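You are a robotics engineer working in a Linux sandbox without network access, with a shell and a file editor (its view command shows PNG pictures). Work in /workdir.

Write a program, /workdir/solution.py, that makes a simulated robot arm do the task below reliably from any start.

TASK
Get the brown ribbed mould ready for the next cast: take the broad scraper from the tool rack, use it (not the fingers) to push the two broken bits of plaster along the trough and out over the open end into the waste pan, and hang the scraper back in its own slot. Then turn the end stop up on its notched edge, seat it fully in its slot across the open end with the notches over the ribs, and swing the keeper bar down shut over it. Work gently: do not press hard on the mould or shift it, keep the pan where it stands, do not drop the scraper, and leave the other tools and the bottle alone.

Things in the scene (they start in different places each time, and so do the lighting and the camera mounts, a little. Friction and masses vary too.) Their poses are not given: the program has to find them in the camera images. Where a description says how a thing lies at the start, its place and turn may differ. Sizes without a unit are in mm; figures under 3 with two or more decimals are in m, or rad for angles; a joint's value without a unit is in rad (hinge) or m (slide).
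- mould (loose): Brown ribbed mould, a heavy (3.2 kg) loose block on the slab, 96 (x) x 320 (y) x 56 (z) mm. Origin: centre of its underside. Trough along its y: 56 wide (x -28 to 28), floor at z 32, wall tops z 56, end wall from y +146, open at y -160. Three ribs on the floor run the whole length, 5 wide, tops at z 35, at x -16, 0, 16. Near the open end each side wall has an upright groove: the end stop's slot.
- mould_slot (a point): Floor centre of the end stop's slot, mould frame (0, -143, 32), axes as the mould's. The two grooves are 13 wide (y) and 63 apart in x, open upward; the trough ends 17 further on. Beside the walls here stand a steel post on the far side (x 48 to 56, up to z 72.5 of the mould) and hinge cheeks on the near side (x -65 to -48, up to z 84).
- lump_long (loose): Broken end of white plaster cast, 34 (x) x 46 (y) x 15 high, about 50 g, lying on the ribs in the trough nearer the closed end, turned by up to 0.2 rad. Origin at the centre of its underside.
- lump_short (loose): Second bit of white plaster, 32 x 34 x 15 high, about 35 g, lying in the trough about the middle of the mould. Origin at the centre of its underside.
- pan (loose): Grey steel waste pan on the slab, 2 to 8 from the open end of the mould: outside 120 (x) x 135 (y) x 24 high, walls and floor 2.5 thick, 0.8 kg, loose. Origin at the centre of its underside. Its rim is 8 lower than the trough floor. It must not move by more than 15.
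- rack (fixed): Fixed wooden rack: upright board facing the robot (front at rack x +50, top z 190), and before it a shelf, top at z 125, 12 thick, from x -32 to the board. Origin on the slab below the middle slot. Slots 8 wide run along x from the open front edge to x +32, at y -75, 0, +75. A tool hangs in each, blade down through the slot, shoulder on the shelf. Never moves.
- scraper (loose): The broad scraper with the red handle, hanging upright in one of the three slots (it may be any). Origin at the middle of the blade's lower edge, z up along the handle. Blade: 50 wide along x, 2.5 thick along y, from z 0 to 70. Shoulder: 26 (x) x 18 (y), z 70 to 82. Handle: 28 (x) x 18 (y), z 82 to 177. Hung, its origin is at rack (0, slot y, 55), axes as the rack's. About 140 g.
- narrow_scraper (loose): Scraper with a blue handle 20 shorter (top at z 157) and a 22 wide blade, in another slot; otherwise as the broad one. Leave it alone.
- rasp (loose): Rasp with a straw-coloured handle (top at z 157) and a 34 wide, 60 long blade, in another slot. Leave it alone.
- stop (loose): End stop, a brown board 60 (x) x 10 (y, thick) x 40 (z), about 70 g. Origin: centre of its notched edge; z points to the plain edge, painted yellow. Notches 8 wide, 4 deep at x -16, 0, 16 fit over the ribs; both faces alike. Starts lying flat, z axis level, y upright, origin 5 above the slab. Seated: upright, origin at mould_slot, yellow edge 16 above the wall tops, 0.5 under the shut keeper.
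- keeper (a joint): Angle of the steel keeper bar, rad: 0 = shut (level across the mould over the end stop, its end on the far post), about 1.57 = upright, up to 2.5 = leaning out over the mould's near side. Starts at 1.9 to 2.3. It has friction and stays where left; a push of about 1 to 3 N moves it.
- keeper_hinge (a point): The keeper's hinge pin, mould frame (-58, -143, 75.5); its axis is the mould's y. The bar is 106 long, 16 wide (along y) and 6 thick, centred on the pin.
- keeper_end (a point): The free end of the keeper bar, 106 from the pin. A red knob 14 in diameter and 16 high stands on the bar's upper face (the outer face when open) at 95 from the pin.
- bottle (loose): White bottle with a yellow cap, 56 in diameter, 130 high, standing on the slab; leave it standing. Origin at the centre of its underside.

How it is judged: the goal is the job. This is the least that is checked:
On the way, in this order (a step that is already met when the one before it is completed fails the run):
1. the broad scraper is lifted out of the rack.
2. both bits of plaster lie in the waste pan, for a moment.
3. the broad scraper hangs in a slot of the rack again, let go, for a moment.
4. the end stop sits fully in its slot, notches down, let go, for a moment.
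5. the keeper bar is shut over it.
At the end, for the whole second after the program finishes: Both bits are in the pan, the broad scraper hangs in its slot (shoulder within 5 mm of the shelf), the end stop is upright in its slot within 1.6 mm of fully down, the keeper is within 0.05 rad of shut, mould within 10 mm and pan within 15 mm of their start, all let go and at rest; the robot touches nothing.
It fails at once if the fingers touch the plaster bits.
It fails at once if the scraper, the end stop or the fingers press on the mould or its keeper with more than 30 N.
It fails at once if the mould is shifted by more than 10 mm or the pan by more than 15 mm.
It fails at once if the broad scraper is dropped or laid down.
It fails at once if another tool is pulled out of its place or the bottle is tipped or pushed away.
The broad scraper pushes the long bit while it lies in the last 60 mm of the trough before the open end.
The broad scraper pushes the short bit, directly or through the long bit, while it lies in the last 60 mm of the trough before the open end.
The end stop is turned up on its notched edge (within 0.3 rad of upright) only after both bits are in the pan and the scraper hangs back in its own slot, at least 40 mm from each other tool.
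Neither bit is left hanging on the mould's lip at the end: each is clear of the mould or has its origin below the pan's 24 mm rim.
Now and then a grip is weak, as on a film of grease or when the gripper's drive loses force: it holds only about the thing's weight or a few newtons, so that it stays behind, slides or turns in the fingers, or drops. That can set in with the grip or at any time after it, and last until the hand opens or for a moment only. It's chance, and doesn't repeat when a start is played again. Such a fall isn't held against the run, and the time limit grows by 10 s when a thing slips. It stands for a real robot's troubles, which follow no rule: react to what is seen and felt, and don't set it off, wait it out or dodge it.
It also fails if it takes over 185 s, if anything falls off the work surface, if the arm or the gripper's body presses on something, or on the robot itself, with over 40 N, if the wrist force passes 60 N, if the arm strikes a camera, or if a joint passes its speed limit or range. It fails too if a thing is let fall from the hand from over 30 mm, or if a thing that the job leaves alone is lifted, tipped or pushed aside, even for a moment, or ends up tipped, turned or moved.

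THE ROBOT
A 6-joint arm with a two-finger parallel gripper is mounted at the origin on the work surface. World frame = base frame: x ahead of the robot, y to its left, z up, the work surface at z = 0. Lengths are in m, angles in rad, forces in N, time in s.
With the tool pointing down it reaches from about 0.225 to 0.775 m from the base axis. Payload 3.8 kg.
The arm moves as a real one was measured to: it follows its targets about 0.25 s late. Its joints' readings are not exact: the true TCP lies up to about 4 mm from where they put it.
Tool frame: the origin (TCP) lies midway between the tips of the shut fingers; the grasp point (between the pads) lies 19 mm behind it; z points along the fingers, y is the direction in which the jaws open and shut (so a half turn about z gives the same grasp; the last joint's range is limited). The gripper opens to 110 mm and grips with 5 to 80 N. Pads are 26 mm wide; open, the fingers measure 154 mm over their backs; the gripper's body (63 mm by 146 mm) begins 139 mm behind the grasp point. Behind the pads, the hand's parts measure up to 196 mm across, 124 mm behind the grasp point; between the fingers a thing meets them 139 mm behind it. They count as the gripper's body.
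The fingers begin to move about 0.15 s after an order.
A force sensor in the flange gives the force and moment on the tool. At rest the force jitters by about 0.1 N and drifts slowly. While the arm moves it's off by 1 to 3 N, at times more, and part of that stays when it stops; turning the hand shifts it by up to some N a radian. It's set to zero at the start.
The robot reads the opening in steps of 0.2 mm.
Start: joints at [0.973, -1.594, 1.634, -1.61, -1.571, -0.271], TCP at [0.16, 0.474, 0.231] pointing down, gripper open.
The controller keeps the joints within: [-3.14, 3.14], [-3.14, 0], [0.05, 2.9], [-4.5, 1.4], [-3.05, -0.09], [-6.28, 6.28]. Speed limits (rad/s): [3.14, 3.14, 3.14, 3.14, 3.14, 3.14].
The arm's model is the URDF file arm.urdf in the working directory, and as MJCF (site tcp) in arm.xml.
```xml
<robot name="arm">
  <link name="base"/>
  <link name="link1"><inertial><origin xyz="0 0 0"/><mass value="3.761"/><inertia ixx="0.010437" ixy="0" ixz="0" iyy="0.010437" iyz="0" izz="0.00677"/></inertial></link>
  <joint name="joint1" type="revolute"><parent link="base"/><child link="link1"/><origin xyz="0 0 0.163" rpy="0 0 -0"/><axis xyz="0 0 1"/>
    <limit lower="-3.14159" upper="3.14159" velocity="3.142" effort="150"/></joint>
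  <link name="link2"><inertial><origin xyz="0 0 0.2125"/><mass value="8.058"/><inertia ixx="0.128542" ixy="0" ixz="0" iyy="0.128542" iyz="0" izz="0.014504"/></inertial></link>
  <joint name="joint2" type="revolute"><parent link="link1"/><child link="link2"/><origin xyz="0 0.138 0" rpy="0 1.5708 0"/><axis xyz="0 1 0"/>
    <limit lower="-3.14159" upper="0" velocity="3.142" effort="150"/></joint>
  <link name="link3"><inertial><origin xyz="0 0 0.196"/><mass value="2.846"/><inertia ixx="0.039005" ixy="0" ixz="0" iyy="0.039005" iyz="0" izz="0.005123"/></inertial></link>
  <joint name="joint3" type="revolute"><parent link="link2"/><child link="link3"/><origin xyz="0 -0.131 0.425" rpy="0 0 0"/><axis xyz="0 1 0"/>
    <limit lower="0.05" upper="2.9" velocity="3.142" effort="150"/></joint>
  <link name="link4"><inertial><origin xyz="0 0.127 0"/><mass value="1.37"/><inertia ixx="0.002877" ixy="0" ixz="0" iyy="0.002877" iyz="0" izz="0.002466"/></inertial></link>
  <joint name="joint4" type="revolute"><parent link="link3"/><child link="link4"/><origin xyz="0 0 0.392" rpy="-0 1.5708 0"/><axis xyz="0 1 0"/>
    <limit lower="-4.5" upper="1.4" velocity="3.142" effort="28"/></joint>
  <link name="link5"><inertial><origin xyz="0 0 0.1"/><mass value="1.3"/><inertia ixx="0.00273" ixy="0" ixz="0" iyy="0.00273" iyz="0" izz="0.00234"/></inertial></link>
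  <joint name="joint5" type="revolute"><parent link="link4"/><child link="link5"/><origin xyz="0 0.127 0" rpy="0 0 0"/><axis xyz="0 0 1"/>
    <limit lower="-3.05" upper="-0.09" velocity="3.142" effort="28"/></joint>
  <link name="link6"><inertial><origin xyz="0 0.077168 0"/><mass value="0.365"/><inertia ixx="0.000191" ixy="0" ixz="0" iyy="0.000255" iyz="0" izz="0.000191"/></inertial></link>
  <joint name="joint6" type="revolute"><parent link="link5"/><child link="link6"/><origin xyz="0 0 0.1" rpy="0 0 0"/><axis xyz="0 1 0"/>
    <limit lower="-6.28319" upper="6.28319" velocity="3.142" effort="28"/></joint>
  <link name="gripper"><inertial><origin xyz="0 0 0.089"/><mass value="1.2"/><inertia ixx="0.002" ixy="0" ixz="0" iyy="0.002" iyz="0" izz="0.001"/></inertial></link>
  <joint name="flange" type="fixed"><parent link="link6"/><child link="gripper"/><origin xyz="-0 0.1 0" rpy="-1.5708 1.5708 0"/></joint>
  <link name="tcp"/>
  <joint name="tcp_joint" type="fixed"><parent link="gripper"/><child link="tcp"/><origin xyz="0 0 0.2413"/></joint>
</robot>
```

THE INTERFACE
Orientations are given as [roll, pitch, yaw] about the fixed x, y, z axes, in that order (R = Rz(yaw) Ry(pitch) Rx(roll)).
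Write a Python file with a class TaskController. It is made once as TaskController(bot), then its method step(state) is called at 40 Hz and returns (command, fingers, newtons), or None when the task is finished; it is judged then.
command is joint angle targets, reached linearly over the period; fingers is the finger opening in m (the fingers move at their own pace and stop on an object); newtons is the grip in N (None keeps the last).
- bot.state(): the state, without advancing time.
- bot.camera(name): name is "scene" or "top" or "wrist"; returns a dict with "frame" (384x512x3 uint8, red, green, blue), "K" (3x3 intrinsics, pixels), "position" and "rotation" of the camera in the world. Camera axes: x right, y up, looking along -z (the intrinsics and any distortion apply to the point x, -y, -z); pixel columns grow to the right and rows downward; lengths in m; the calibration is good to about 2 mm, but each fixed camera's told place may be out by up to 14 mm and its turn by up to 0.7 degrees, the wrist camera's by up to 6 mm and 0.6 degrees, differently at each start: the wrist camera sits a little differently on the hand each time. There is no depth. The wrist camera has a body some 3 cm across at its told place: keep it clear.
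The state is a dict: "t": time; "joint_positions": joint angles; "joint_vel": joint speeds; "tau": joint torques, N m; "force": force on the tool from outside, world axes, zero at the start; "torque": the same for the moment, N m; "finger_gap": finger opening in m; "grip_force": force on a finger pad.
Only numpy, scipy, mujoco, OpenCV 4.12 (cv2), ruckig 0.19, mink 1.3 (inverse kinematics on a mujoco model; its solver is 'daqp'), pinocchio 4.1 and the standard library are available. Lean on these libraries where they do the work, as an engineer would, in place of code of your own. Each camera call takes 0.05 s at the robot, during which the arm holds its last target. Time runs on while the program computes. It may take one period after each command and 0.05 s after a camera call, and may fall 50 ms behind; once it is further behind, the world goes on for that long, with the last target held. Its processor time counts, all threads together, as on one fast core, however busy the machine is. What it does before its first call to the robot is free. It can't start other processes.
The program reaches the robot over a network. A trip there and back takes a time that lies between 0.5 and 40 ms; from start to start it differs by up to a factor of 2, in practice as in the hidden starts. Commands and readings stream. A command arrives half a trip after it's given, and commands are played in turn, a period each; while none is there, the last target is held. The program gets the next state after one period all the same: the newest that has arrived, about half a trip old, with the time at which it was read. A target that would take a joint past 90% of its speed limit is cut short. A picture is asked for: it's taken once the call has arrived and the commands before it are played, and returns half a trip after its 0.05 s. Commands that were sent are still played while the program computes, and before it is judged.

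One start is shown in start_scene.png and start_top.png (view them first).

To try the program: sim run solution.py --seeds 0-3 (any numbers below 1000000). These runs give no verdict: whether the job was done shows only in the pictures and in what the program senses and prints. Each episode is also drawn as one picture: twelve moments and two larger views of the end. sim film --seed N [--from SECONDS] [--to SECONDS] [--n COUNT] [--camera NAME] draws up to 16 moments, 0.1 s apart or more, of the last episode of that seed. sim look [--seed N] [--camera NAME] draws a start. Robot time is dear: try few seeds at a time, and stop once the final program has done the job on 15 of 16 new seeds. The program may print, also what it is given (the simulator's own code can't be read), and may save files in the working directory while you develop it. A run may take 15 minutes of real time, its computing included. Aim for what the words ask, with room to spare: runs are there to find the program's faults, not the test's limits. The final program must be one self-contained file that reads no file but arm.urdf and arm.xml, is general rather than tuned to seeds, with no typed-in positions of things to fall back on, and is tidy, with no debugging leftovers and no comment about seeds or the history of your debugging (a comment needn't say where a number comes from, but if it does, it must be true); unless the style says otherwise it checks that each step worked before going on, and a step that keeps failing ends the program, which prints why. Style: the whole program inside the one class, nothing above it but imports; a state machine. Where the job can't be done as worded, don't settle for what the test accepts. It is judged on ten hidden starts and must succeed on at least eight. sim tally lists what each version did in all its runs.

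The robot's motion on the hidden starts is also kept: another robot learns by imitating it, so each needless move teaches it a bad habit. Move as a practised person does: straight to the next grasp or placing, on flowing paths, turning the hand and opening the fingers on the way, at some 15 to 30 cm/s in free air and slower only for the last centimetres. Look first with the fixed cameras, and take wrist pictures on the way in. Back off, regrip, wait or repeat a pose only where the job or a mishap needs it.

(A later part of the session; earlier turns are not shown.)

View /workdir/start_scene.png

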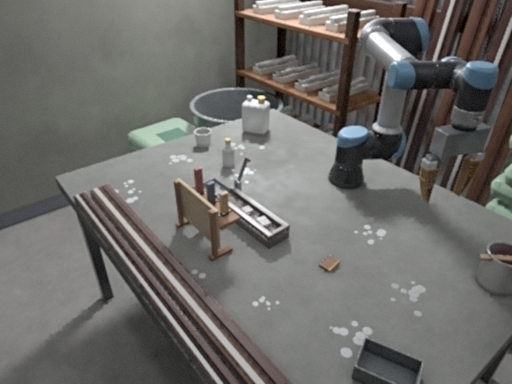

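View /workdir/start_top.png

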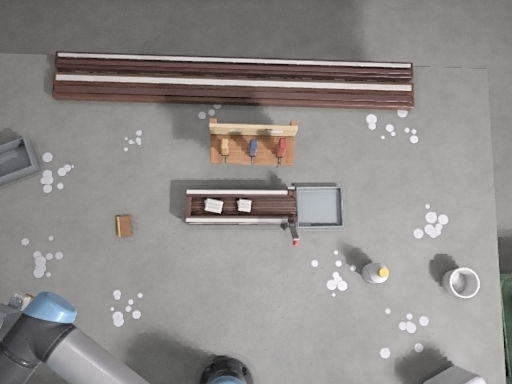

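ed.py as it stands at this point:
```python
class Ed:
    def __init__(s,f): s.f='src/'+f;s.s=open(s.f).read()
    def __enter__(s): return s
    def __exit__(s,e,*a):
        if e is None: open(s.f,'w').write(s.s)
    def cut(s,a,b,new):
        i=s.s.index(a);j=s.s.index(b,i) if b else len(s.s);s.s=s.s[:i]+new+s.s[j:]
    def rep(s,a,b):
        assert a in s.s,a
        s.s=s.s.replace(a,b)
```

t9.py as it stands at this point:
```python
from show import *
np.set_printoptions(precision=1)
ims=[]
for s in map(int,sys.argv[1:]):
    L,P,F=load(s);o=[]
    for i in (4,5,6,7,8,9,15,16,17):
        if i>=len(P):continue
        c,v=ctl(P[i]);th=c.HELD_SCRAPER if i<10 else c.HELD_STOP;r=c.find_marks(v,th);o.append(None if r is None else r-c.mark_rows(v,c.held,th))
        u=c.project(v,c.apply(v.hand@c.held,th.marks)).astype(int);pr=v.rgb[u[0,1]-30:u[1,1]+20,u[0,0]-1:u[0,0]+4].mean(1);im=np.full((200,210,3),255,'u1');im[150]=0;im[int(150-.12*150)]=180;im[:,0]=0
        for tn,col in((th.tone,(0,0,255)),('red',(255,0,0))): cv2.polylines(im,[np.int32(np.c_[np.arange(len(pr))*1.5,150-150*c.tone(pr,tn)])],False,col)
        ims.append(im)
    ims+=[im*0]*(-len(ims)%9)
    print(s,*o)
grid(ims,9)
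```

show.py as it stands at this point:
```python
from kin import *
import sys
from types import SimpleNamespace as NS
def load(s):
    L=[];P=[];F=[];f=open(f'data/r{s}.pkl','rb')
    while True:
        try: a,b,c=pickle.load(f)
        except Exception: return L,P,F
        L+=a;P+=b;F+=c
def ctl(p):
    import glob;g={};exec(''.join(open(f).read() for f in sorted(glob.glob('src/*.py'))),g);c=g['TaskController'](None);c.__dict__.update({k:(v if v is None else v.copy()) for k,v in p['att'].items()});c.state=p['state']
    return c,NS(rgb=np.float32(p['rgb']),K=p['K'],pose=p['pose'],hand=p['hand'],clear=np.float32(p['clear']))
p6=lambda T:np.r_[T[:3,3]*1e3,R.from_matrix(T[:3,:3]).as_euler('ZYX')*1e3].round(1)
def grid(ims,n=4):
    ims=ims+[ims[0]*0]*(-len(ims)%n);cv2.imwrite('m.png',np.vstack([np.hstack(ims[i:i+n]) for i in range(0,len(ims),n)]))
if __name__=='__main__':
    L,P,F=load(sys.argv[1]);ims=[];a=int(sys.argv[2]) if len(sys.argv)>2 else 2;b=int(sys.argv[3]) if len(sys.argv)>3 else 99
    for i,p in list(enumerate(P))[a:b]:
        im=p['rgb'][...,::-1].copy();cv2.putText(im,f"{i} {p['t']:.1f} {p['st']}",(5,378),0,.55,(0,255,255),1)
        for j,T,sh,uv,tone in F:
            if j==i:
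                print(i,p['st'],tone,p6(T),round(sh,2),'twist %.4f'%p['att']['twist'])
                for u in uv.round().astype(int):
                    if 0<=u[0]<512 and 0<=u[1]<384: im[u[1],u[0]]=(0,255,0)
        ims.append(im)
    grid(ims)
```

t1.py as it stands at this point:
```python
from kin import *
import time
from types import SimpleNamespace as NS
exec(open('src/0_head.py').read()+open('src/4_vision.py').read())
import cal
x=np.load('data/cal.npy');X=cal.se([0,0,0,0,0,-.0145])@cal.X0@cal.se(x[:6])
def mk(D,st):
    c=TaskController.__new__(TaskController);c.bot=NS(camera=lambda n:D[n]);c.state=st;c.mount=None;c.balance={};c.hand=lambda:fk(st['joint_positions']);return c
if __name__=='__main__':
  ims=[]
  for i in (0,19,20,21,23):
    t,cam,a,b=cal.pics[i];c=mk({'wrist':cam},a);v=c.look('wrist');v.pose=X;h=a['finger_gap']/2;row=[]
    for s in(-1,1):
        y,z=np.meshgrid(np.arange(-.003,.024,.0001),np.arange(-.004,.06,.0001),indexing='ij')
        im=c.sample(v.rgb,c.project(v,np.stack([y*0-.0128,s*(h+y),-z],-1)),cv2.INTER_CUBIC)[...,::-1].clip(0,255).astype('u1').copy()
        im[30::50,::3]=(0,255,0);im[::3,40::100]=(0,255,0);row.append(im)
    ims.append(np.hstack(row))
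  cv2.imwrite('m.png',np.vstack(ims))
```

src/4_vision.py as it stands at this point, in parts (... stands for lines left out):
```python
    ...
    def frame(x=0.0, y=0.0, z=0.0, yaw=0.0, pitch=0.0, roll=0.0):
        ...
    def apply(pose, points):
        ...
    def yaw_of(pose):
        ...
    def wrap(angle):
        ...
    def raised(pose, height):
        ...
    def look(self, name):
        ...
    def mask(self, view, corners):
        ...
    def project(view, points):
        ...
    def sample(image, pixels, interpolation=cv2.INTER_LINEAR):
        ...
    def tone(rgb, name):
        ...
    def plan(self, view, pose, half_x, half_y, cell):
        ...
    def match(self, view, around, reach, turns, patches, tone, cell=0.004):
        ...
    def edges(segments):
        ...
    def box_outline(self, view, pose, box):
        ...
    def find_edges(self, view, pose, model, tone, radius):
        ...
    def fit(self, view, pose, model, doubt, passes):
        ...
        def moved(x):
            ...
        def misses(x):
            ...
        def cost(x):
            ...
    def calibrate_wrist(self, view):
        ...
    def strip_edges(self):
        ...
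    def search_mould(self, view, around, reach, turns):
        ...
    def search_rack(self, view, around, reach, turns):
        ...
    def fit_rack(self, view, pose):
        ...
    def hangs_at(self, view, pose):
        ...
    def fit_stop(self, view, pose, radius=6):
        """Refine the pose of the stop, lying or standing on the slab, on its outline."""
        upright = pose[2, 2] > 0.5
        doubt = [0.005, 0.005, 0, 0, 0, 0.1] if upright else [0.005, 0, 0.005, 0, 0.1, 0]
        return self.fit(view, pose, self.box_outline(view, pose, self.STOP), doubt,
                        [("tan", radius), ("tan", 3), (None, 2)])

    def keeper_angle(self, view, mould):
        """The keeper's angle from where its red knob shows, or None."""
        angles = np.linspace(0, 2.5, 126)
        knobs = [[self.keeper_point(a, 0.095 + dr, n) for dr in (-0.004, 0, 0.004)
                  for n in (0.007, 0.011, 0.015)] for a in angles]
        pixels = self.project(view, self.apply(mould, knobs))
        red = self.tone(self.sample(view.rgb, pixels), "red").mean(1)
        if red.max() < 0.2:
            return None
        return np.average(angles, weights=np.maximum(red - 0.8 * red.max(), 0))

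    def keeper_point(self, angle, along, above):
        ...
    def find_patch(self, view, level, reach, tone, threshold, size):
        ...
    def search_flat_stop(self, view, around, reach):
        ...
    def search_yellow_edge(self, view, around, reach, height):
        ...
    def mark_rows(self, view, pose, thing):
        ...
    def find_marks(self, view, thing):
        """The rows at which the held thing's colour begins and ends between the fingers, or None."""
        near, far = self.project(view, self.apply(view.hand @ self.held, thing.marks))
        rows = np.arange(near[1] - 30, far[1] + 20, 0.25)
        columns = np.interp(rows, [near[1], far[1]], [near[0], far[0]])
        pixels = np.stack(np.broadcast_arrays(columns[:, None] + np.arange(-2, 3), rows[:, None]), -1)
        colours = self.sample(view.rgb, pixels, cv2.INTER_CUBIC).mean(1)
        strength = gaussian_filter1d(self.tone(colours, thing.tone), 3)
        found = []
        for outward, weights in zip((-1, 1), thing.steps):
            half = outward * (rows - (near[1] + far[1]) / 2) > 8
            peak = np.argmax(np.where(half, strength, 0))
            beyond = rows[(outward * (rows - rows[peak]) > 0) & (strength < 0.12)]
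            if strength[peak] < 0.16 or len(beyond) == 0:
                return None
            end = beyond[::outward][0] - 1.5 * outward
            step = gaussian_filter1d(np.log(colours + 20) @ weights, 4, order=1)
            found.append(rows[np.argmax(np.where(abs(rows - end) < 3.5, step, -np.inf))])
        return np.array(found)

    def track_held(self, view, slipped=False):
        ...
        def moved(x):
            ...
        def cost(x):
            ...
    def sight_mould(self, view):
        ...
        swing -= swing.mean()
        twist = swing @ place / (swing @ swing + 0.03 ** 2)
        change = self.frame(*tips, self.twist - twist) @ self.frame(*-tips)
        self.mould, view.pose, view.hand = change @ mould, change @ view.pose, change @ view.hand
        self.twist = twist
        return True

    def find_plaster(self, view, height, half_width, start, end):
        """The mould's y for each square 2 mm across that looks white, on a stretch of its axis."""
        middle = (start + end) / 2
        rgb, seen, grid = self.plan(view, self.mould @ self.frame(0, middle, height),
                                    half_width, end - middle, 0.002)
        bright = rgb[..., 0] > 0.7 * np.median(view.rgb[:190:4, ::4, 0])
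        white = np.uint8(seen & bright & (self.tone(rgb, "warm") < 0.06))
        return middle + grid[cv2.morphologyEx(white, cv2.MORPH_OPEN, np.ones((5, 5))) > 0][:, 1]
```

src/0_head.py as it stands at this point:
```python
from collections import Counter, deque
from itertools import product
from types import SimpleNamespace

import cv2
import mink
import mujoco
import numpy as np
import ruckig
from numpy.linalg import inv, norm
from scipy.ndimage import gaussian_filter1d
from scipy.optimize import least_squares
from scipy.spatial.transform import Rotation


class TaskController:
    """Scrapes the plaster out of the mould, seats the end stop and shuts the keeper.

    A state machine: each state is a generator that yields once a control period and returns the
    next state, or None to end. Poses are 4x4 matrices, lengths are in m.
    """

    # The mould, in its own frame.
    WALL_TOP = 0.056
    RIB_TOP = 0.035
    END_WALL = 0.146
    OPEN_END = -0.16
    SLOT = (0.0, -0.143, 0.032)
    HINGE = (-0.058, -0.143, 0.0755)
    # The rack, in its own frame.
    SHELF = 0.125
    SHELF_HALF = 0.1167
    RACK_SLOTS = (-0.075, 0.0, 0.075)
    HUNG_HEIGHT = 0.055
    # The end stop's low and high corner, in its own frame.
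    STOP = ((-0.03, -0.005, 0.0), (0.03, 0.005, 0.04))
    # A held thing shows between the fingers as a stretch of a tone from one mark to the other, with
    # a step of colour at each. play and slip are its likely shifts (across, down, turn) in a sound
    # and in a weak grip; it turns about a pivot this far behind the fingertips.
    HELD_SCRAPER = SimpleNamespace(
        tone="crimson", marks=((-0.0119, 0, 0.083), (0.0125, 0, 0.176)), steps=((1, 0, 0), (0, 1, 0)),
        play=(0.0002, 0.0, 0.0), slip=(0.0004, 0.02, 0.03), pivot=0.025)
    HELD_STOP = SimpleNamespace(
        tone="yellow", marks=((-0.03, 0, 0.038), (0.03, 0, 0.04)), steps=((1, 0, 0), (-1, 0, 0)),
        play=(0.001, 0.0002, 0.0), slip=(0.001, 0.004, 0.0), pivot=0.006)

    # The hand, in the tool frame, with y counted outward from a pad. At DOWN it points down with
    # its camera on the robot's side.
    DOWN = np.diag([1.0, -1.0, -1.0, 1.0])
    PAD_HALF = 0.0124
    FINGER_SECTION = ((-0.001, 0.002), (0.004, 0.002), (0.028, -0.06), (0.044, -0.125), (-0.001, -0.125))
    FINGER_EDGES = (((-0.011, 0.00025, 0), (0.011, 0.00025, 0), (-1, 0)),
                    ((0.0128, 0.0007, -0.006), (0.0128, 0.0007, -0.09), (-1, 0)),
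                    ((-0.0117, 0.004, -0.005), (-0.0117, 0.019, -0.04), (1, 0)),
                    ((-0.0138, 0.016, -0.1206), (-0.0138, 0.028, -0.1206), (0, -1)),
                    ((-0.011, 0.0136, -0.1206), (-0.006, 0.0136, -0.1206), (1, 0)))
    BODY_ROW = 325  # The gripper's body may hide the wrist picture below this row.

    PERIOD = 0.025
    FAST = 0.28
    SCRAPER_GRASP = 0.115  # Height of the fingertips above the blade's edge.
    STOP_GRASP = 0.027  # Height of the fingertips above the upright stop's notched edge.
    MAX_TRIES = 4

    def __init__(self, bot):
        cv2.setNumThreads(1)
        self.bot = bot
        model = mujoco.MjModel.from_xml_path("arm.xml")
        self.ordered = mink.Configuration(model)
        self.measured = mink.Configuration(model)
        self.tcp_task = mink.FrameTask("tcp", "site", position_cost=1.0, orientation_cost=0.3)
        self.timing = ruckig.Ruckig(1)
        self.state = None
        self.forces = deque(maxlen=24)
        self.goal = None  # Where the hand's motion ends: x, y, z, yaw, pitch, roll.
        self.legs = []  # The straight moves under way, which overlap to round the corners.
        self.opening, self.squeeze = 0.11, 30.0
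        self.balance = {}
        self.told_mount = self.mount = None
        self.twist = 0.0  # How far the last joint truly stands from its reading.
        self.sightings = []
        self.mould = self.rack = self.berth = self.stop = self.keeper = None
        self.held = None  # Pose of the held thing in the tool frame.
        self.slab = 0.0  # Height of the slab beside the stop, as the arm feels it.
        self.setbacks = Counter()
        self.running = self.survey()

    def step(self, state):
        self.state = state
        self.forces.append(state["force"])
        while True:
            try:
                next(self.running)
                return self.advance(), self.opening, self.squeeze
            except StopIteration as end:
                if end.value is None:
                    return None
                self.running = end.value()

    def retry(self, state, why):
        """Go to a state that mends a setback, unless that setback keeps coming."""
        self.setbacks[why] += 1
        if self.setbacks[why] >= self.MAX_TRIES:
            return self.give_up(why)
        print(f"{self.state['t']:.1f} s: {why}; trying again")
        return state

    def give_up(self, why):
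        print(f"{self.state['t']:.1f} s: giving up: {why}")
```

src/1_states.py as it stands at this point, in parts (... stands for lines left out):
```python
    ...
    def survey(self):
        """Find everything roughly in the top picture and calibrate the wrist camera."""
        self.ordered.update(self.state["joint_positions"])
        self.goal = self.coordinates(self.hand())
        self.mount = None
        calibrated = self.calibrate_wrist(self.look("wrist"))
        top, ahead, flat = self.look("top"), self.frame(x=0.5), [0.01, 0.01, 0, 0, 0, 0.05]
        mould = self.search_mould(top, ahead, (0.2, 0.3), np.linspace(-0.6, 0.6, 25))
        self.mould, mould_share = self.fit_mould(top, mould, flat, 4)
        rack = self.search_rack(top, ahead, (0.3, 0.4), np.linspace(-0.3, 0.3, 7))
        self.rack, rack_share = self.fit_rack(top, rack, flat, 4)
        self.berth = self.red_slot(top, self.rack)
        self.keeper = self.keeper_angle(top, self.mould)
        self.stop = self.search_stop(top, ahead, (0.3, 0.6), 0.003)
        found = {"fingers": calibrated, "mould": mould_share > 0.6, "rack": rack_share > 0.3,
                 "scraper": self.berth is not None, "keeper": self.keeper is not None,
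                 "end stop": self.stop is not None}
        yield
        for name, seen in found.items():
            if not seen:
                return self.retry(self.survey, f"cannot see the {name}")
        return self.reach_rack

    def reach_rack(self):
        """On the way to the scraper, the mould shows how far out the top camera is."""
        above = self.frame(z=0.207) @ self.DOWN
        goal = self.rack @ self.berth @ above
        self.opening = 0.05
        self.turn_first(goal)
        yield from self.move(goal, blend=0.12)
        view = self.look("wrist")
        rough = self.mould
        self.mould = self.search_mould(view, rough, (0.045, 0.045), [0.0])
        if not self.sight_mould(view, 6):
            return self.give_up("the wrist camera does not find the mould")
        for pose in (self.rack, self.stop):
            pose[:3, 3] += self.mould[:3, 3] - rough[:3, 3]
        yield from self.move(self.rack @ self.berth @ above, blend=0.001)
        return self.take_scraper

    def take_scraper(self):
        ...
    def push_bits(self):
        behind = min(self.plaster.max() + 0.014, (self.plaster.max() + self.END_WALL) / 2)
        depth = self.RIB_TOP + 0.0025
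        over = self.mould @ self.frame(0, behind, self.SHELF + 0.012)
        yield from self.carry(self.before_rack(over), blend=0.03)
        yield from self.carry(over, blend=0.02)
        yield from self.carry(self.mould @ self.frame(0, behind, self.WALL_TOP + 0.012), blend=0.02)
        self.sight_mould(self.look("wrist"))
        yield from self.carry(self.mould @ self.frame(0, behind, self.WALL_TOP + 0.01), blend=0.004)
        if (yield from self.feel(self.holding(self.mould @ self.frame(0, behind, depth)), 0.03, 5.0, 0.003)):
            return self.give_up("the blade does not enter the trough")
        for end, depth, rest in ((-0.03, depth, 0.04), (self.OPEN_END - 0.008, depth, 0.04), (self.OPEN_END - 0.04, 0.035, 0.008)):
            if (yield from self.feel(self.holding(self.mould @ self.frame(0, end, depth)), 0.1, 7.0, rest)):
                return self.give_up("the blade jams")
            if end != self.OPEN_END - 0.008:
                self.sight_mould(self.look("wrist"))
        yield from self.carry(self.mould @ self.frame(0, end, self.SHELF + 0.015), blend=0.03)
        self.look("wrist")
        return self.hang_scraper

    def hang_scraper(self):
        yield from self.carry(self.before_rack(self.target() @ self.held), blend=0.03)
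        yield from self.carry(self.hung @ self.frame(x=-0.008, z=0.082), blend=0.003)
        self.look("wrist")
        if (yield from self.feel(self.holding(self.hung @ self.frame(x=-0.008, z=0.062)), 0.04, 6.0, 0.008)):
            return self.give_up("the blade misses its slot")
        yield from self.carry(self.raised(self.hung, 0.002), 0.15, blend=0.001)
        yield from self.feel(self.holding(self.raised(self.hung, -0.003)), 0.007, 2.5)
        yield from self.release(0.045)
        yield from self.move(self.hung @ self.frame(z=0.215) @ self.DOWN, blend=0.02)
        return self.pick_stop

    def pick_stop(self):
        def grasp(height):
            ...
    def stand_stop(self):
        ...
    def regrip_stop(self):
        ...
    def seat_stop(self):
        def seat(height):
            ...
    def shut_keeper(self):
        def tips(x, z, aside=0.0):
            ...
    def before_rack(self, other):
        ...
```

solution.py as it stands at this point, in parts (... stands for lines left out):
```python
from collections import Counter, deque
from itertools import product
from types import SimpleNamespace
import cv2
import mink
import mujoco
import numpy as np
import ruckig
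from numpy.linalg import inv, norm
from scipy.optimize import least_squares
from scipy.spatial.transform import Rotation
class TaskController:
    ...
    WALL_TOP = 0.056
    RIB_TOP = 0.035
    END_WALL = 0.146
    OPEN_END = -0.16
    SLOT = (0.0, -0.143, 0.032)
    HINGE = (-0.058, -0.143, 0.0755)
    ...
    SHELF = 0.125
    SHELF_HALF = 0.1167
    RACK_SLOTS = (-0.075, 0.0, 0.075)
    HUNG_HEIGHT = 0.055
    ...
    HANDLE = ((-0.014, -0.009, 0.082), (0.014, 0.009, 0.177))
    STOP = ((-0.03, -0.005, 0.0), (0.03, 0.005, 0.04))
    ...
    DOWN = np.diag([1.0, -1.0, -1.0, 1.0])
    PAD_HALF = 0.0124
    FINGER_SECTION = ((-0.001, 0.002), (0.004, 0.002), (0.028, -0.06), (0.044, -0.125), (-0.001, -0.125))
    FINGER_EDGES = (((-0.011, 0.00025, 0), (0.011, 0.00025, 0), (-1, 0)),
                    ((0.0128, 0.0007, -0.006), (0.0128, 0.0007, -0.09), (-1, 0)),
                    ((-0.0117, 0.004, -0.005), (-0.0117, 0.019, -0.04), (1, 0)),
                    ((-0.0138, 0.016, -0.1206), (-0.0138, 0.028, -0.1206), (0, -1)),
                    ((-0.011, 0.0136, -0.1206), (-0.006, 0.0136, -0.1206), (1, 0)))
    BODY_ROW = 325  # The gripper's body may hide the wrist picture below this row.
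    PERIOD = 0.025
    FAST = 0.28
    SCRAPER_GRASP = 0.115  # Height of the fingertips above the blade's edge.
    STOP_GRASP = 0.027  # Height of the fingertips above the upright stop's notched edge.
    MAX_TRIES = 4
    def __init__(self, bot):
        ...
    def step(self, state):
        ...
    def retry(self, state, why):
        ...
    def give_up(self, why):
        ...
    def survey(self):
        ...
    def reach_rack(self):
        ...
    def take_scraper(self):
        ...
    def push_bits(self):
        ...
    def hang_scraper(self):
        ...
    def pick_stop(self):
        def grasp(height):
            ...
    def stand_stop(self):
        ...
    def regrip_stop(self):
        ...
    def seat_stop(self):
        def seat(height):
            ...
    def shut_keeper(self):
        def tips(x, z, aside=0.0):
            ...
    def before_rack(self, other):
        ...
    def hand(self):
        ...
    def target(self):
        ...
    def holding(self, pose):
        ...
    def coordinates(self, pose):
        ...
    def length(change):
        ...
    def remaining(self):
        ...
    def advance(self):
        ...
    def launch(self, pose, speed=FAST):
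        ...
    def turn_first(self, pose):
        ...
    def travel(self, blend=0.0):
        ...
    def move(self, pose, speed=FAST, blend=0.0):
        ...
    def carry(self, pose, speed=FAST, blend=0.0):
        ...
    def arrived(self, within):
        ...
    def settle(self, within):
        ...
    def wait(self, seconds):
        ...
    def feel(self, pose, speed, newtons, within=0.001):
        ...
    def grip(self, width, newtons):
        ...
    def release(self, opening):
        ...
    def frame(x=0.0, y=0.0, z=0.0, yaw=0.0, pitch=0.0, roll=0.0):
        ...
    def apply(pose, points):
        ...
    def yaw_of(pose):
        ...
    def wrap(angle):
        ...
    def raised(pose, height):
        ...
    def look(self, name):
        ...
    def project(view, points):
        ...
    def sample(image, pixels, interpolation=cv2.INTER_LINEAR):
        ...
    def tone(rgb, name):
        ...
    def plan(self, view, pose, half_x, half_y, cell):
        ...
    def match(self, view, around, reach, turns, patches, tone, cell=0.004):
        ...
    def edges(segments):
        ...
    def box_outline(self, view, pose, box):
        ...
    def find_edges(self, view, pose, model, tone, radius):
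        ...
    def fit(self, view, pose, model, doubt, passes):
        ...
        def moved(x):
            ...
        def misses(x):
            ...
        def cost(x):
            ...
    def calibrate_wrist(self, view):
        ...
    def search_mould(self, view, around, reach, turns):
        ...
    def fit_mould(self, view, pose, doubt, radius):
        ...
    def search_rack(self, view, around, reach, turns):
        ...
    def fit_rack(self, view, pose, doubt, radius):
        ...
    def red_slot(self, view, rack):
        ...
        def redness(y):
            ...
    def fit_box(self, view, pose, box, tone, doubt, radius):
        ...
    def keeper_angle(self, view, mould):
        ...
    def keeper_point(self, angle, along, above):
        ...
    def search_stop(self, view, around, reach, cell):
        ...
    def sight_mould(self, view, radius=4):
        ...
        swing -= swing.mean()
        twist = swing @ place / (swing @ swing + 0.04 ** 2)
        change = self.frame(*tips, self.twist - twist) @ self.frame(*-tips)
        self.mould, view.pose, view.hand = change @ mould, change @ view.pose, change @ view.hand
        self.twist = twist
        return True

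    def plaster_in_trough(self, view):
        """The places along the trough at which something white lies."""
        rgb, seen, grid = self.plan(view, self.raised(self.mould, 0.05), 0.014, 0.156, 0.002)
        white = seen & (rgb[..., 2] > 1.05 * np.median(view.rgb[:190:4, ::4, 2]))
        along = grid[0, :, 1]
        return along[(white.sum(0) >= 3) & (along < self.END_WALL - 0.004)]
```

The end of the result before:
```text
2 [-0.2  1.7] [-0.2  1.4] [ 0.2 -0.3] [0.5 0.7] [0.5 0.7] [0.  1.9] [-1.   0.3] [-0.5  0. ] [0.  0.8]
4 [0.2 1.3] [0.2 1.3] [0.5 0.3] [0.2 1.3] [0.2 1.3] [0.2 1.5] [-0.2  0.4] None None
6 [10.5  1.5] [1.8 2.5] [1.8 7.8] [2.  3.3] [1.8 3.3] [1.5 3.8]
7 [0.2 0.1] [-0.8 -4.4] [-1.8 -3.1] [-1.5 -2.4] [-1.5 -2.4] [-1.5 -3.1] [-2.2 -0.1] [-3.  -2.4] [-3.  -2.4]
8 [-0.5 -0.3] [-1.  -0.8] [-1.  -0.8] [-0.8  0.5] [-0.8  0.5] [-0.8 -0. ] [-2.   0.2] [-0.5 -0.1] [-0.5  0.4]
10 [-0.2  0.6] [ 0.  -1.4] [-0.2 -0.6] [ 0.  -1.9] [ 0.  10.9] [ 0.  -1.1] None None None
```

```bash
cd /workdir; python - <<'E'
from ed import Ed
with Ed('4_vision.py') as e:
    e.cut("            beyond = rows[","            step = gauss",'''            if strength[peak] < 0.16:
                return None
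            past = outward * (rows - rows[peak])
            faded = np.min(past[(past > 0) & (strength < 0.12)], initial=past.max())
            fall = -outward * np.gradient(strength)
            end = rows[np.argmax(np.where((faded - 24 < past) & (past < faded + 1), fall, -np.inf))]
''')
    e.rep("abs(rows - end) < 3.5","abs(rows - end + outward) < 3.5")
with Ed('0_head.py') as e:
    e.rep("(0.0125, 0, 0.176)","(0.0129, 0, 0.176)")
    e.rep("    STOP_GRASP =","    CARRY_HEIGHT = 0.14  # Height of the blade's edge on the way between rack and mould.\n    STOP_GRASP =")
    e.cut("        self.mould = self.rack","    def retry",'''        self.mould = self.rack = self.stop = None
        self.berth = None  # The scraper's pose in the rack's frame.
        self.home = None  # Where the stop lay at first: there is room to turn it there.
        self.keeper = None  # The keeper's angle.
        self.entry = None  # The mould's y behind the plaster, where the blade goes in.
        self.scraped = False
        self.slab = 0.0  # Height of the slab beside the stop, as the arm feels it.
        self.held = None  # Pose of the held thing in the tool frame.
        self.thing = None  # How the held thing shows, if the wrist camera can track it.
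        self.sag = 0  # Periods for which the grip has felt weak.
        self.slipped = False
        self.setbacks = Counter()
        self.current = self.running = None
        self.enter(self.survey)

    def step(self, state):
        self.state = state
        self.forces.append(state["force"])
        mend = self.watch_grip()
        if mend is not self.current:
            self.halt()
            self.enter(mend)
        while self.current is not None:
            try:
                next(self.running)
                return self.advance(), self.opening, self.squeeze
            except StopIteration as end:
                self.enter(end.value)
        return None

    def enter(self, state):
        self.current = state
        if state is not None:
            self.running = state()

    def watch_grip(self):
        """The state to be in, given how the grip feels: the current one unless it needs mending."""
        if self.held is None:
            return self.current
        scraper = self.thing is self.HELD_SCRAPER
        if self.state["grip_force"] < 0.5 or self.state["finger_gap"] < 0.003:
            self.held, self.opening = None, 0.05 if scraper else 0.09
            if scraper:
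                return self.retry(self.find_scraper, "the scraper slipped out of the fingers")
            return self.retry(self.find_stop, "the end stop slipped out of the fingers")
        sagged = self.sag
        self.sag = sagged + 1 if self.state["grip_force"] < 0.6 * self.squeeze else 0
        if sagged and (self.sag == 0 or sagged % 16 == 0):
            self.slipped = True
            if self.thing is not None:
                self.track_held(self.look("wrist"), slipped=True)
            if scraper and self.sag and self.current != self.hang_scraper:
                return self.retry(self.hang_scraper, "the grip on the scraper is weak")
        return self.current

''')
with Ed('3_motion.py') as e:
    e.cut("    def feel(",None,'''    def halt(self):
        self.goal, self.legs = self.goal - self.remaining(), []

    def feel(self, pose, speed, newtons, blend=None):
        """Move, but stop if the force against the motion, or upward, jumps by newtons.

        Returns whether it did. Without a blend it goes on until the hand has really arrived.
        """
        way = pose[:3, 3] - self.goal[:3]
        directions = np.array([-way / max(norm(way), 1e-6), (0, 0, 1)])
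        self.launch(pose, speed)
        while self.length(self.remaining()) > blend if blend else not self.arrived(0.0005):
            yield
            forces = np.array(self.forces) @ directions.T
            if max(forces[-2:].min(0) - np.median(forces[:-6], axis=0)) > newtons:
                self.halt()
                self.goal[:3] = self.hand()[:3, 3]
                return True
        return False

    def grip(self, width, newtons, pose, thing=None):
        """Shut the fingers, slowly at the last, on what lies at a pose; True if they hold it."""
        self.squeeze = newtons
        for opening in np.linspace(width + 0.008, width - 0.004, 10):
            self.opening = opening
            yield
        self.opening = 0.0
        for _ in range(40):
            yield
            if self.state["grip_force"] > 0.9 * newtons:
                break
        else:
            return False
        if self.state["finger_gap"] < 0.004:
            return False
        self.held, self.thing, self.sag, self.slipped = inv(self.hand()) @ pose, thing, 0, False
        return True

    def release(self, opening):
        """Open the fingers, slowly at first so that the thing stays as it stands."""
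        self.held = None
        for gap in self.state["finger_gap"] + np.linspace(-0.001, 0.008, 10):
            self.opening = gap
            yield
        self.opening = opening
        yield from self.wait(0.15)

''')
E
python t9.py 2 4 6 7 8 10
cat > src/1_states.py <<'E'
    # ------------------------------------------------------------------ states: the scraper

    def survey(self):
        """Find everything roughly in the top picture and calibrate the wrist camera."""
        self.ordered.update(self.state["joint_positions"])
        self.goal = self.coordinates(self.hand())
        self.mount = None
        if not self.calibrate_wrist(self.look("wrist")):
            return self.retry(self.survey, "cannot see the fingers")
        top, ahead = self.look("top"), self.frame(x=0.5)
        self.mould = self.search_mould(top, ahead, (0.2, 0.3), np.linspace(-0.6, 0.6, 25))
        self.rack = self.fit_rack(top, self.search_rack(top, ahead, (0.3, 0.4), np.linspace(-0.3, 0.3, 7)))
        self.stop = self.search_flat_stop(top, ahead, (0.3, 0.6))
        if self.mould is None or self.rack is None or self.stop is None:
            return self.retry(self.survey, "cannot see the mould, the rack or the end stop")
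        berths = [self.frame(0, y, self.HUNG_HEIGHT) for y in self.RACK_SLOTS]
        berths = [berth for berth in berths if self.hangs_at(top, self.rack @ berth)]
        plaster = self.plaster_in_trough(top)
        self.keeper = self.keeper_angle(top)
        if len(berths) != 1 or len(plaster) == 0 or self.keeper is None:
            return self.retry(self.survey, "cannot see the scraper, the plaster or the keeper")
        self.berth = berths[0]
        self.entry = min(plaster.max() + 0.02, self.END_WALL - 0.008)
        yield
        return self.reach_rack

    def hung(self, height=0.0, out=0.0):
        """The scraper's pose in its slot, or that much higher and further out."""
        return self.rack @ self.berth @ self.frame(-out, 0, height)

    def over_handle(self):
        return self.hung(0.207) @ self.DOWN

    def reach_rack(self):
        """On the way to the scraper, the mould shows how far out the top camera is."""
        self.opening = 0.05
        self.turn_first(self.over_handle())
        yield from self.move(self.over_handle(), blend=0.1)
        view = self.look("wrist")
        mould = self.search_mould(view, self.mould, (0.045, 0.045), [0.0])
        if mould is None:
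            yield from self.wait(0.2)
            return self.retry(self.reach_rack, "the wrist camera does not find the mould")
        for pose in (self.rack, self.stop):
            pose[:3, 3] += mould[:3, 3] - self.mould[:3, 3]
        self.mould, self.home = mould, self.stop
        self.sight_mould(view)
        yield from self.move(self.over_handle(), blend=0.001)
        return self.locate_scraper

    def locate_scraper(self):
        view = self.look("wrist")
        self.sight_mould(view)
        self.rack[2, 3] = self.slab = self.mould[2, 3]
        rack = self.fit_rack(view, self.rack)
        if rack is None:
            yield from self.wait(0.2)
            return self.retry(self.locate_scraper, "the wrist camera does not find the rack")
        self.rack = rack
        return self.grip_scraper

    def grip_scraper(self):
        self.opening = 0.05
        yield from self.move(self.hung(self.SCRAPER_GRASP) @ self.DOWN, 0.2)
        yield from self.settle(0.004)
        gripped = yield from self.grip(0.018, 50.0, self.hung(), self.HELD_SCRAPER)
        if not gripped:
            yield from self.release(0.05)
            return self.retry(self.grip_scraper, "the fingers get no firm hold of the scraper")
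        return self.enter_trough

    def enter_trough(self):
        """Lift the scraper out of the rack and lower its blade in behind the plaster."""
        def blade(height):
            return self.mould @ self.frame(0, self.entry, height)

        lift = self.CARRY_HEIGHT - self.HUNG_HEIGHT
        yield from self.carry(self.hung(lift), 0.2, blend=0.045)
        yield from self.carry(self.hung(lift, 0.06), blend=0.02)
        yield from self.carry(blade(self.CARRY_HEIGHT - 0.005), blend=0.025)
        yield from self.carry(blade(self.WALL_TOP + 0.012), blend=0.02)
        view = self.look("wrist")
        if not (self.sight_mould(view) and self.track_held(view)):
            return self.retry(self.hang_scraper, "cannot see the scraper over the trough")
        yield from self.carry(blade(self.WALL_TOP + 0.01), blend=0.004)
        if (yield from self.feel(self.holding(blade(self.BLADE_HEIGHT)), 0.03, 4.0, blend=0.0005)):
            return self.retry(self.hang_scraper, "the blade does not go into the trough")
        return self.push_bits

    def push_bits(self):
        """Push the bits over the open end, and on until they are off the pan's rim as well."""
        def push(y, height, blend):
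            return self.feel(self.holding(self.mould @ self.frame(0, y, height)), 0.1, 6.0, blend)

        end = self.OPEN_END - 0.04
        jammed = yield from push(-0.03, self.BLADE_HEIGHT, 0.012)
        if not jammed:
            view = self.look("wrist")
            self.sight_mould(view)
            self.track_held(view)
            jammed = ((yield from push(self.OPEN_END - 0.012, self.BLADE_HEIGHT, 0.012))
                      or (yield from push(end, self.RIB_TOP, 0.0005)))
        if jammed:
            return self.retry(self.hang_scraper, "the blade jams")
        yield from self.settle(0.012)
        yield from self.carry(self.mould @ self.frame(0, end, self.CARRY_HEIGHT), blend=0.04)
        view = self.look("wrist")
        self.sight_mould(view)
        self.scraped = len(self.plaster_in_trough(view)) == 0
        if not self.scraped:
            return self.retry(self.hang_scraper, "plaster is left in the trough")
        return self.hang_scraper

    def hang_scraper(self):
        """Hang the scraper in its slot from wherever it is: when done, or to take a new grip."""
        lift = self.CARRY_HEIGHT - self.HUNG_HEIGHT
        now = self.target() @ self.held
        x, y, z = self.apply(inv(self.hung()), now[:3, 3])
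        if x < -0.055 or abs(y) > 0.004 or z > 0.065:
            yield from self.carry(self.raised(now, self.CARRY_HEIGHT - now[2, 3]), blend=0.035)
            yield from self.carry(self.hung(lift, 0.06), blend=0.025)
            yield from self.carry(self.hung(lift - 0.003, 0.008), blend=0.003)
            self.track_held(self.look("wrist"))
            if (yield from self.feel(self.holding(self.hung(0.05, 0.008)), 0.04, 5.0, blend=0.006)):
                yield from self.carry(self.hung(lift, 0.008))
                return self.retry(self.hang_scraper, "the blade misses its slot")
        yield from self.carry(self.hung(0.004 if self.slipped else 0.002), 0.15, blend=0.001)
        yield from self.feel(self.holding(self.hung(-0.004)), 0.007, 2.0)
        yield from self.release(0.05)
        return self.leave_rack if self.scraped else self.grip_scraper

    def leave_rack(self):
        yield from self.move(self.raised(self.over_handle(), 0.015), blend=0.025)
        if not self.hangs_at(self.look("wrist"), self.hung()):
            return self.retry(self.find_scraper, "the scraper does not hang in its slot")
        self.launch(self.flat_grasp(0.2))
        yield from self.wait(0.6)
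        self.opening = 0.085
        yield from self.travel(0.12)
        return self.pick_stop

    def find_scraper(self):
        yield from self.move(self.raised(self.target(), 0.28 - self.goal[2]), blend=0.02)
        yield from self.move(self.raised(self.over_handle(), 0.02))
        yield from self.settle(0.005)
        if self.hangs_at(self.look("wrist"), self.hung()):
            return self.leave_rack if self.scraped else self.grip_scraper
        return self.give_up("the scraper has fallen")

    # ------------------------------------------------------------------ states: the end stop

    def flat_grasp(self, height):
        """The hand leaning halfway to the lying stop's yellow edge, its pads' corners at a height."""
        x, y, _ = self.apply(self.stop, (0, 0, 0.018))
        z = self.slab + self.PAD_HALF * np.sin(np.pi / 4) + height
        return self.frame(x, y, z, self.yaw_of(self.stop) + np.pi / 2, np.pi / 4) @ self.DOWN

    def pick_stop(self):
        """Take the lying stop by its ends. It is thin, so the fingertips first feel for the slab."""
        self.opening = 0.085
        yield from self.move(self.flat_grasp(0.03), blend=0.02)
        view = self.look("wrist")
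        stop, share = self.search_flat_stop(view, self.stop, (0.08, 0.08)), 0
        if stop is not None:
            stop, share = self.fit_stop(view, stop)
        if share < 0.4 or stop[:3, 2] @ self.stop[:3, 2] < 0.9:
            return self.retry(self.find_stop, "the end stop is not where it was seen")
        self.stop = stop
        yield from self.move(self.flat_grasp(0.005), 0.1, blend=0.001)
        if not (yield from self.feel(self.flat_grasp(-0.006), 0.01, 2.0)):
            return self.retry(self.find_stop, "the fingers do not feel the slab")
        rise = self.hand()[2, 3] - self.flat_grasp(-0.0007)[2, 3]
        if rise > 0.004:
            return self.retry(self.find_stop, "the fingers land on the end stop")
        self.slab, self.stop = self.slab + rise, self.raised(stop, rise)
        self.launch(self.flat_grasp(0.001))
        if not (yield from self.grip(0.06, 30.0, self.stop)):
            yield from self.release(0.085)
            return self.retry(self.pick_stop, "the fingers get no firm hold of the lying stop")
        return self.stand_stop

    def stand_stop(self):
        """Lean the hand over the other way, clear of the rack, and stand the stop on its notches."""
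        x, y, _ = self.hand()[:3, 3]
        self.stop = self.frame(x, y, self.slab, min(self.yaw_of(self.stop), self.yaw_of(self.rack) - 0.2))
        yield from self.move(self.raised(self.target(), 0.025), 0.15, blend=0.018)
        yield from self.carry(self.raised(self.stop, 0.012), blend=0.01)
        if not self.slipped:
            yield from self.carry(self.raised(self.stop, 0.003), blend=0.001)
        yield from self.feel(self.holding(self.raised(self.stop, -0.005)), 0.007, 2.0)
        yield from self.release(0.09)
        if self.fit_stop(self.look("wrist"), self.stop)[1] < 0.3:
            return self.retry(self.find_stop, "the end stop does not stand")
        return self.regrip_stop

    def regrip_stop(self):
        """Take the standing stop by its faces: fingers on its ends would not fit the mould."""
        grasp = self.frame(z=self.STOP_GRASP) @ self.DOWN
        yield from self.move(self.stop @ grasp, blend=0.002)
        stop, share = self.fit_stop(self.look("wrist"), self.stop, 8)
        if share < 0.4:
            return self.retry(self.find_stop, "the end stop does not stand")
        self.stop, self.opening = stop, 0.04
        yield from self.move(self.stop @ grasp, blend=0.001)
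        yield from self.settle(0.004)
        if not (yield from self.grip(0.01, 20.0, self.stop, self.HELD_STOP)):
            yield from self.release(0.04)
            return self.retry(self.regrip_stop, "the fingers get no firm hold of the standing stop")
        self.held = self.frame(self.held[0, 3], 0, self.held[2, 3]) @ self.DOWN
        yield from self.carry(self.raised(self.stop, 0.08), blend=0.045)
        yield from self.carry(self.seat(0.048), blend=0.02)
        return self.seat_stop

    def seat(self, height=0.0):
        return self.raised(self.mould @ self.frame(*self.SLOT), height)

    def seat_stop(self):
        """Line the stop up over its slot and lower it until it is felt to rest on the floor."""
        def lower(height, speed, blend=None):
            return self.feel(self.holding(self.seat(height)), speed, 3.0, blend)

        yield from self.carry(self.seat(0.034), blend=0.002)
        view = self.look("wrist")
        if not (self.sight_mould(view) and self.track_held(view)):
            yield from self.wait(0.2)
            return self.retry(self.seat_stop, "cannot see the end stop over its slot")
        yield from self.carry(self.seat(0.031 if self.slipped else 0.028), blend=0.001)
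        touched = ((yield from lower(0.018, 0.012, 0.001))
                   or (yield from lower(0.005 if self.slipped else 0.002, 0.03, 0.001))
                   or (yield from lower(-0.004, 0.006)))
        height = (inv(self.seat()) @ self.hand() @ self.held)[2, 3]
        if touched and height > (0.005 if self.slipped else 0.002):
            return self.retry(self.seat_stop, "the end stop does not go down its slot")
        yield from self.release(0.03)
        yield from self.move(self.raised(self.target(), 0.035), blend=0.012)
        if not self.is_seated(self.look("wrist")):
            return self.retry(self.find_stop, "the end stop is not in its slot")
        return self.shut_keeper

    def find_stop(self):
        """See how the stop came to rest after a mishap, first from close by and then from high up."""
        x, y, z = self.goal[:3]
        self.opening = 0.09
        if z < 0.05:
            yield from self.move(self.raised(self.target(), 0.06 - z), blend=0.02)
        for height in (0.11, 0.25):
            yield from self.move(self.frame(x, y, height, self.yaw_of(self.mould)) @ self.DOWN)
            yield from self.settle(0.01)
            view = self.look("wrist")
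            if self.is_seated(view):
                return self.shut_keeper
            edge = self.search_yellow_edge(view, self.mould, (0.06, 0.17), self.WALL_TOP)
            if edge is not None:
                self.stop = edge
                return self.lift_stop_off_mould
            stop = self.stop_on_slab(view)
            if stop is None:
                continue
            self.stop = stop
            if stop[2, 2] > 0.5:
                self.opening = 0.04
                yield from self.move(stop @ self.frame(z=0.065) @ self.DOWN, blend=0.01)
                return self.regrip_stop
            turn = self.wrap(self.yaw_of(stop) - self.yaw_of(self.rack))
            room = abs(turn) < 0.9 and self.apply(inv(self.mould), stop[:3, 3])[1] > 0.25
            return self.pick_stop if room else self.lift_stop_off_slab
        return self.give_up("the end stop is nowhere to be seen")

    def lift_stop_off_slab(self):
        """Take a stop that lies awkwardly from above, with the jaws about along the mould."""
        quarters = round((self.yaw_of(self.mould) - self.yaw_of(self.stop)) / (np.pi / 2))
        x, y, _ = self.apply(self.stop, (0, 0, 0.02))
        grasp = self.frame(x, y, self.slab + 0.002, self.yaw_of(self.stop) + quarters * np.pi / 2)
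        return (yield from self.bring_home(grasp, 0.04 if quarters % 2 else 0.06, self.stop))

    def lift_stop_off_mould(self):
        """Gather a stop that lies in or across the trough between jaws that shut along the trough."""
        y = np.clip(self.apply(inv(self.mould), self.stop[:3, 3])[1], -0.11, 0.085)
        grasp = self.mould @ self.frame(0, y, self.RIB_TOP + 0.003)
        lying = grasp @ self.frame(0, -0.02, 0.002, roll=-np.pi / 2)
        return (yield from self.bring_home(grasp, 0.08, lying))

    def bring_home(self, grasp, width, lying):
        self.opening = width + 0.022
        yield from self.move(self.raised(grasp, 0.1 - grasp[2, 3]) @ self.DOWN, blend=0.01)
        yield from self.move(self.raised(grasp, 0.035) @ self.DOWN, blend=0.005)
        yield from self.feel(grasp @ self.DOWN, 0.025, 3.0)
        if not (yield from self.grip(width, 20.0, lying)):
            return self.retry(self.find_stop, "the fingers get no hold of the fallen stop")
        yield from self.move(self.raised(self.target(), 0.1 - self.goal[2]), 0.15, blend=0.02)
        yield from self.carry(self.raised(self.home, 0.09), blend=0.03)
        yield from self.carry(self.raised(self.home, 0.012), blend=0.002)
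        yield from self.feel(self.holding(self.raised(self.home, -0.02)), 0.012, 2.0)
        yield from self.release(0.09)
        return self.find_stop

    # ------------------------------------------------------------------ states: the keeper

    def at_keeper(self, angle, back=0.0, aside=0.0):
        """The shut fingers touching the keeper: its knob while it is steep, then its bar."""
        if angle > np.pi / 2:
            x, y, z = self.keeper_point(angle, 0.102, 0.019) - (0, 0, 0.03)
        elif angle > 0.8:
            x, y, z = self.keeper_point(angle, 0.088, 0.019) - (0, 0, 0.018)
        else:
            x, y, z = self.keeper_point(angle, 0.072, 0.003)
        return self.mould @ self.frame(x - self.PAD_HALF - back, y + aside, z) @ self.DOWN

    def shut_keeper(self):
        """Go round behind the keeper and sweep it over along its own arc."""
        start = self.keeper + 0.1
        self.launch(self.at_keeper(1.0, aside=0.05))
        yield from self.wait(0.25)
        self.opening = 0.0
        yield from self.travel(0.03)
        yield from self.move(self.at_keeper(start, 0.018, 0.05), blend=0.025)
        yield from self.move(self.at_keeper(start, 0.012), blend=0.005)
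        for angle in np.linspace(start, 0.05, 9):
            if (yield from self.feel(self.at_keeper(angle), 0.1, 10.0, blend=0.011)):
                break
        else:
            yield from self.travel(0.001)
            yield from self.feel(self.at_keeper(-0.04), 0.007, 4.0)
        return self.finish

    def finish(self):
        """Leave the keeper, and see that it was pressed right down and stays there."""
        short = self.hand()[2, 3] - self.at_keeper(0.0)[2, 3]
        self.launch(self.raised(self.target(), 0.05))
        yield from self.wait(0.25)
        self.opening = 0.05
        yield from self.settle(0.003)
        self.keeper = self.keeper_angle(self.look("wrist"))
        if self.keeper is None:
            return self.give_up("cannot see the keeper's knob")
        if short > 0.002 or self.keeper > 0.15:
            yield from self.move(self.raised(self.target(), 0.2 - self.goal[2]), blend=0.01)
            return self.retry(self.shut_keeper, "the keeper is not shut")
        print(f"{self.state['t']:.1f} s: the mould is ready")
        return None

E
python - <<'E'
from ed import Ed
with Ed('0_head.py') as e:
    e.rep("    STOP_GRASP =","    BLADE_HEIGHT = RIB_TOP + 0.0025\n    STOP_GRASP =")
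with Ed('4_vision.py') as e:
    e.rep("def keeper_angle(self, view, mould)","def keeper_angle(self, view)");e.rep("self.apply(mould, knobs)","self.apply(self.mould, knobs)")
    e.cut("    def find_plaster",None,'''    def plaster_in_trough(self, view):
        """The places along the trough, up to its very lip, at which something white lies."""
        rgb, seen, grid = self.plan(view, self.raised(self.mould, 0.05), 0.014, 0.16, 0.002)
        bright = rgb[..., 0] > 0.7 * np.median(view.rgb[:190:4, ::4, 0])
        white = seen & bright & (self.tone(rgb, "warm") < 0.06) & (grid[..., 1] < self.END_WALL)
        return grid[cv2.morphologyEx(np.uint8(white), cv2.MORPH_OPEN, np.ones((5, 5))) > 0][:, 1]

    def is_seated(self, view):
        """Whether the stop's yellow edge shows right over the slot."""
        edge = self.search_yellow_edge(view, self.seat(), (0.05, 0.03), self.seat(0.04)[2, 3])
        return (edge is not None and norm(edge[:2, 3] - self.seat()[:2, 3]) < 0.005
                and edge[:3, 0] @ self.mould[:3, 0] > 0.99)

    def stop_on_slab(self, view):
        """The stop's pose, lying or standing on the slab below the hand, or None."""
        self.mask(view, self.apply(self.mould, list(product((-0.05, 0.05), (-0.162, 0.162), (0, 0.057)))))
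        guesses = [self.search_flat_stop(view, view.hand, (0.2, 0.3))]
        edge = self.search_yellow_edge(view, view.hand, (0.2, 0.3), self.slab + 0.04)
        if edge is not None:
            guesses.append(self.raised(edge, -0.04))
        fits = [self.fit_stop(view, guess) for guess in guesses if guess is not None]
        return max(fits + [(None, 0.4)], key=lambda fit: fit[1])[0]
''')
E
cat > t11.py <<'E'
from show import *
for s in (2,4,7,8,10):
    L,P,F=load(s)
    c,v=ctl(P[8]);o=[len(c.plaster_in_trough(v))];c,v=ctl(P[10]);o.append(c.hangs_at(v,c.hung))
    c,v=ctl(P[11]);st=c.search_flat_stop(v,c.stop,(.08,.08));T,sh=c.fit_stop(v,st);o+=[p6(st)[[0,1,3]],p6(T)[[0,1,3]],round(sh,2),p6(P[12]['att']['stop'])[[0,1,3]]]
    c,v=ctl(P[14]);T,sh=c.fit_stop(v,c.stop,8);o+=['up',p6(c.stop)[[0,1,3]],p6(T)[[0,1,3]],round(sh,2)];T=c.stop_on_slab(v);o.append(None if T is None else p6(T))
    c,v=ctl(P[18]);o.append(c.is_seated(v));print(s,*o)
E
python t11.py
```

```text
2 [-0.2  1. ] [-0.2  0.8] [ 0.2 -1. ] [0.5 0. ] [0.5 0. ] [0.  1.3] [-1.   0.3] [-0.5  0. ] [0.  0.8]
4 [0.2 0.7] [0.2 0.7] [ 0.5 -0.3] [0.2 0.7] [0.2 0.7] [0.2 0.9] [-0.2  0.4] None None
6 [14.5  0.9] [1.8 1.9] [1.8 1.9] [2.  2.6] [1.8 2.6] [1.5 3.1]
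7 [ 0.2 -0.5] [-0.8 -5. ] [-1.8 -3.7] [-1.5 -3. ] [-1.5 -3. ] [-1.5 -3.7] [-2.2 -0.1] [-3.  -2.4] [-3.  -2.4]
8 [-0.5 -0.9] [-1.  -1.4] [-1.  -1.4] [-0.8 -0.2] [-0.8 -0.2] [-0.8 -0.7] [-2.   0.2] [-0.5 -0.1] [-0.5  0.4]
10 [-0.2  0. ] [ 0. -2.] [-0.2 -2.5] [ 0.  -2.5] [ 0.  -2.5] [ 0.  -1.7] None None None
2 0 True [396.9 311.2 639.4] [397.  310.2 642.4] 0.68 [397.  310.2 642.9] up [ 386.2  324.6 -195. ] [ 387.2  324.1 -181.3] 0.65 [ 387.2  324.    -0.8 -181.8    0.     0. ] True
4 0 True [ 451.8  425.2 -110.7] [ 451.4  424.  -120.7] 0.53 [ 451.5  424.3 -117.5] up [ 453.6  442.2 -189.1] [ 455.   441.1 -198.5] 0.71 [ 455.   441.1   -1.1 -197.8    0.     0. ] False
7 0 True [ 470.3  373.8 -482.5] [ 470.3  372.3 -486.7] 0.68 [ 470.3  372.3 -487.2] up [ 478.7  388.2 -487.2] [ 480.2  384.9 -487.8] 0.69 [ 480.2  384.9   -2.7 -487.4    0.     0. ] True
8 0 True [ 450.2  329.  -551.7] [ 450.5  327.7 -547.4] 0.59 [ 450.1  327.9 -556.2] up [ 459.6  343.2 -556.2] [ 460.8  341.7 -563.5] 0.66 [ 460.8  341.8   -1.3 -562.4    0.     0. ] True
10 0 True [433.2 338.1 144.8] [433.1 337.7 128.4] 0.41 [432.7 337.7 118.8] up [ 430.6  355.6 -188.2] [433.  353.4  58.6] 0.18 [  397.8   359.2     2.7  -993.5     0.  -1570.8] False
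```

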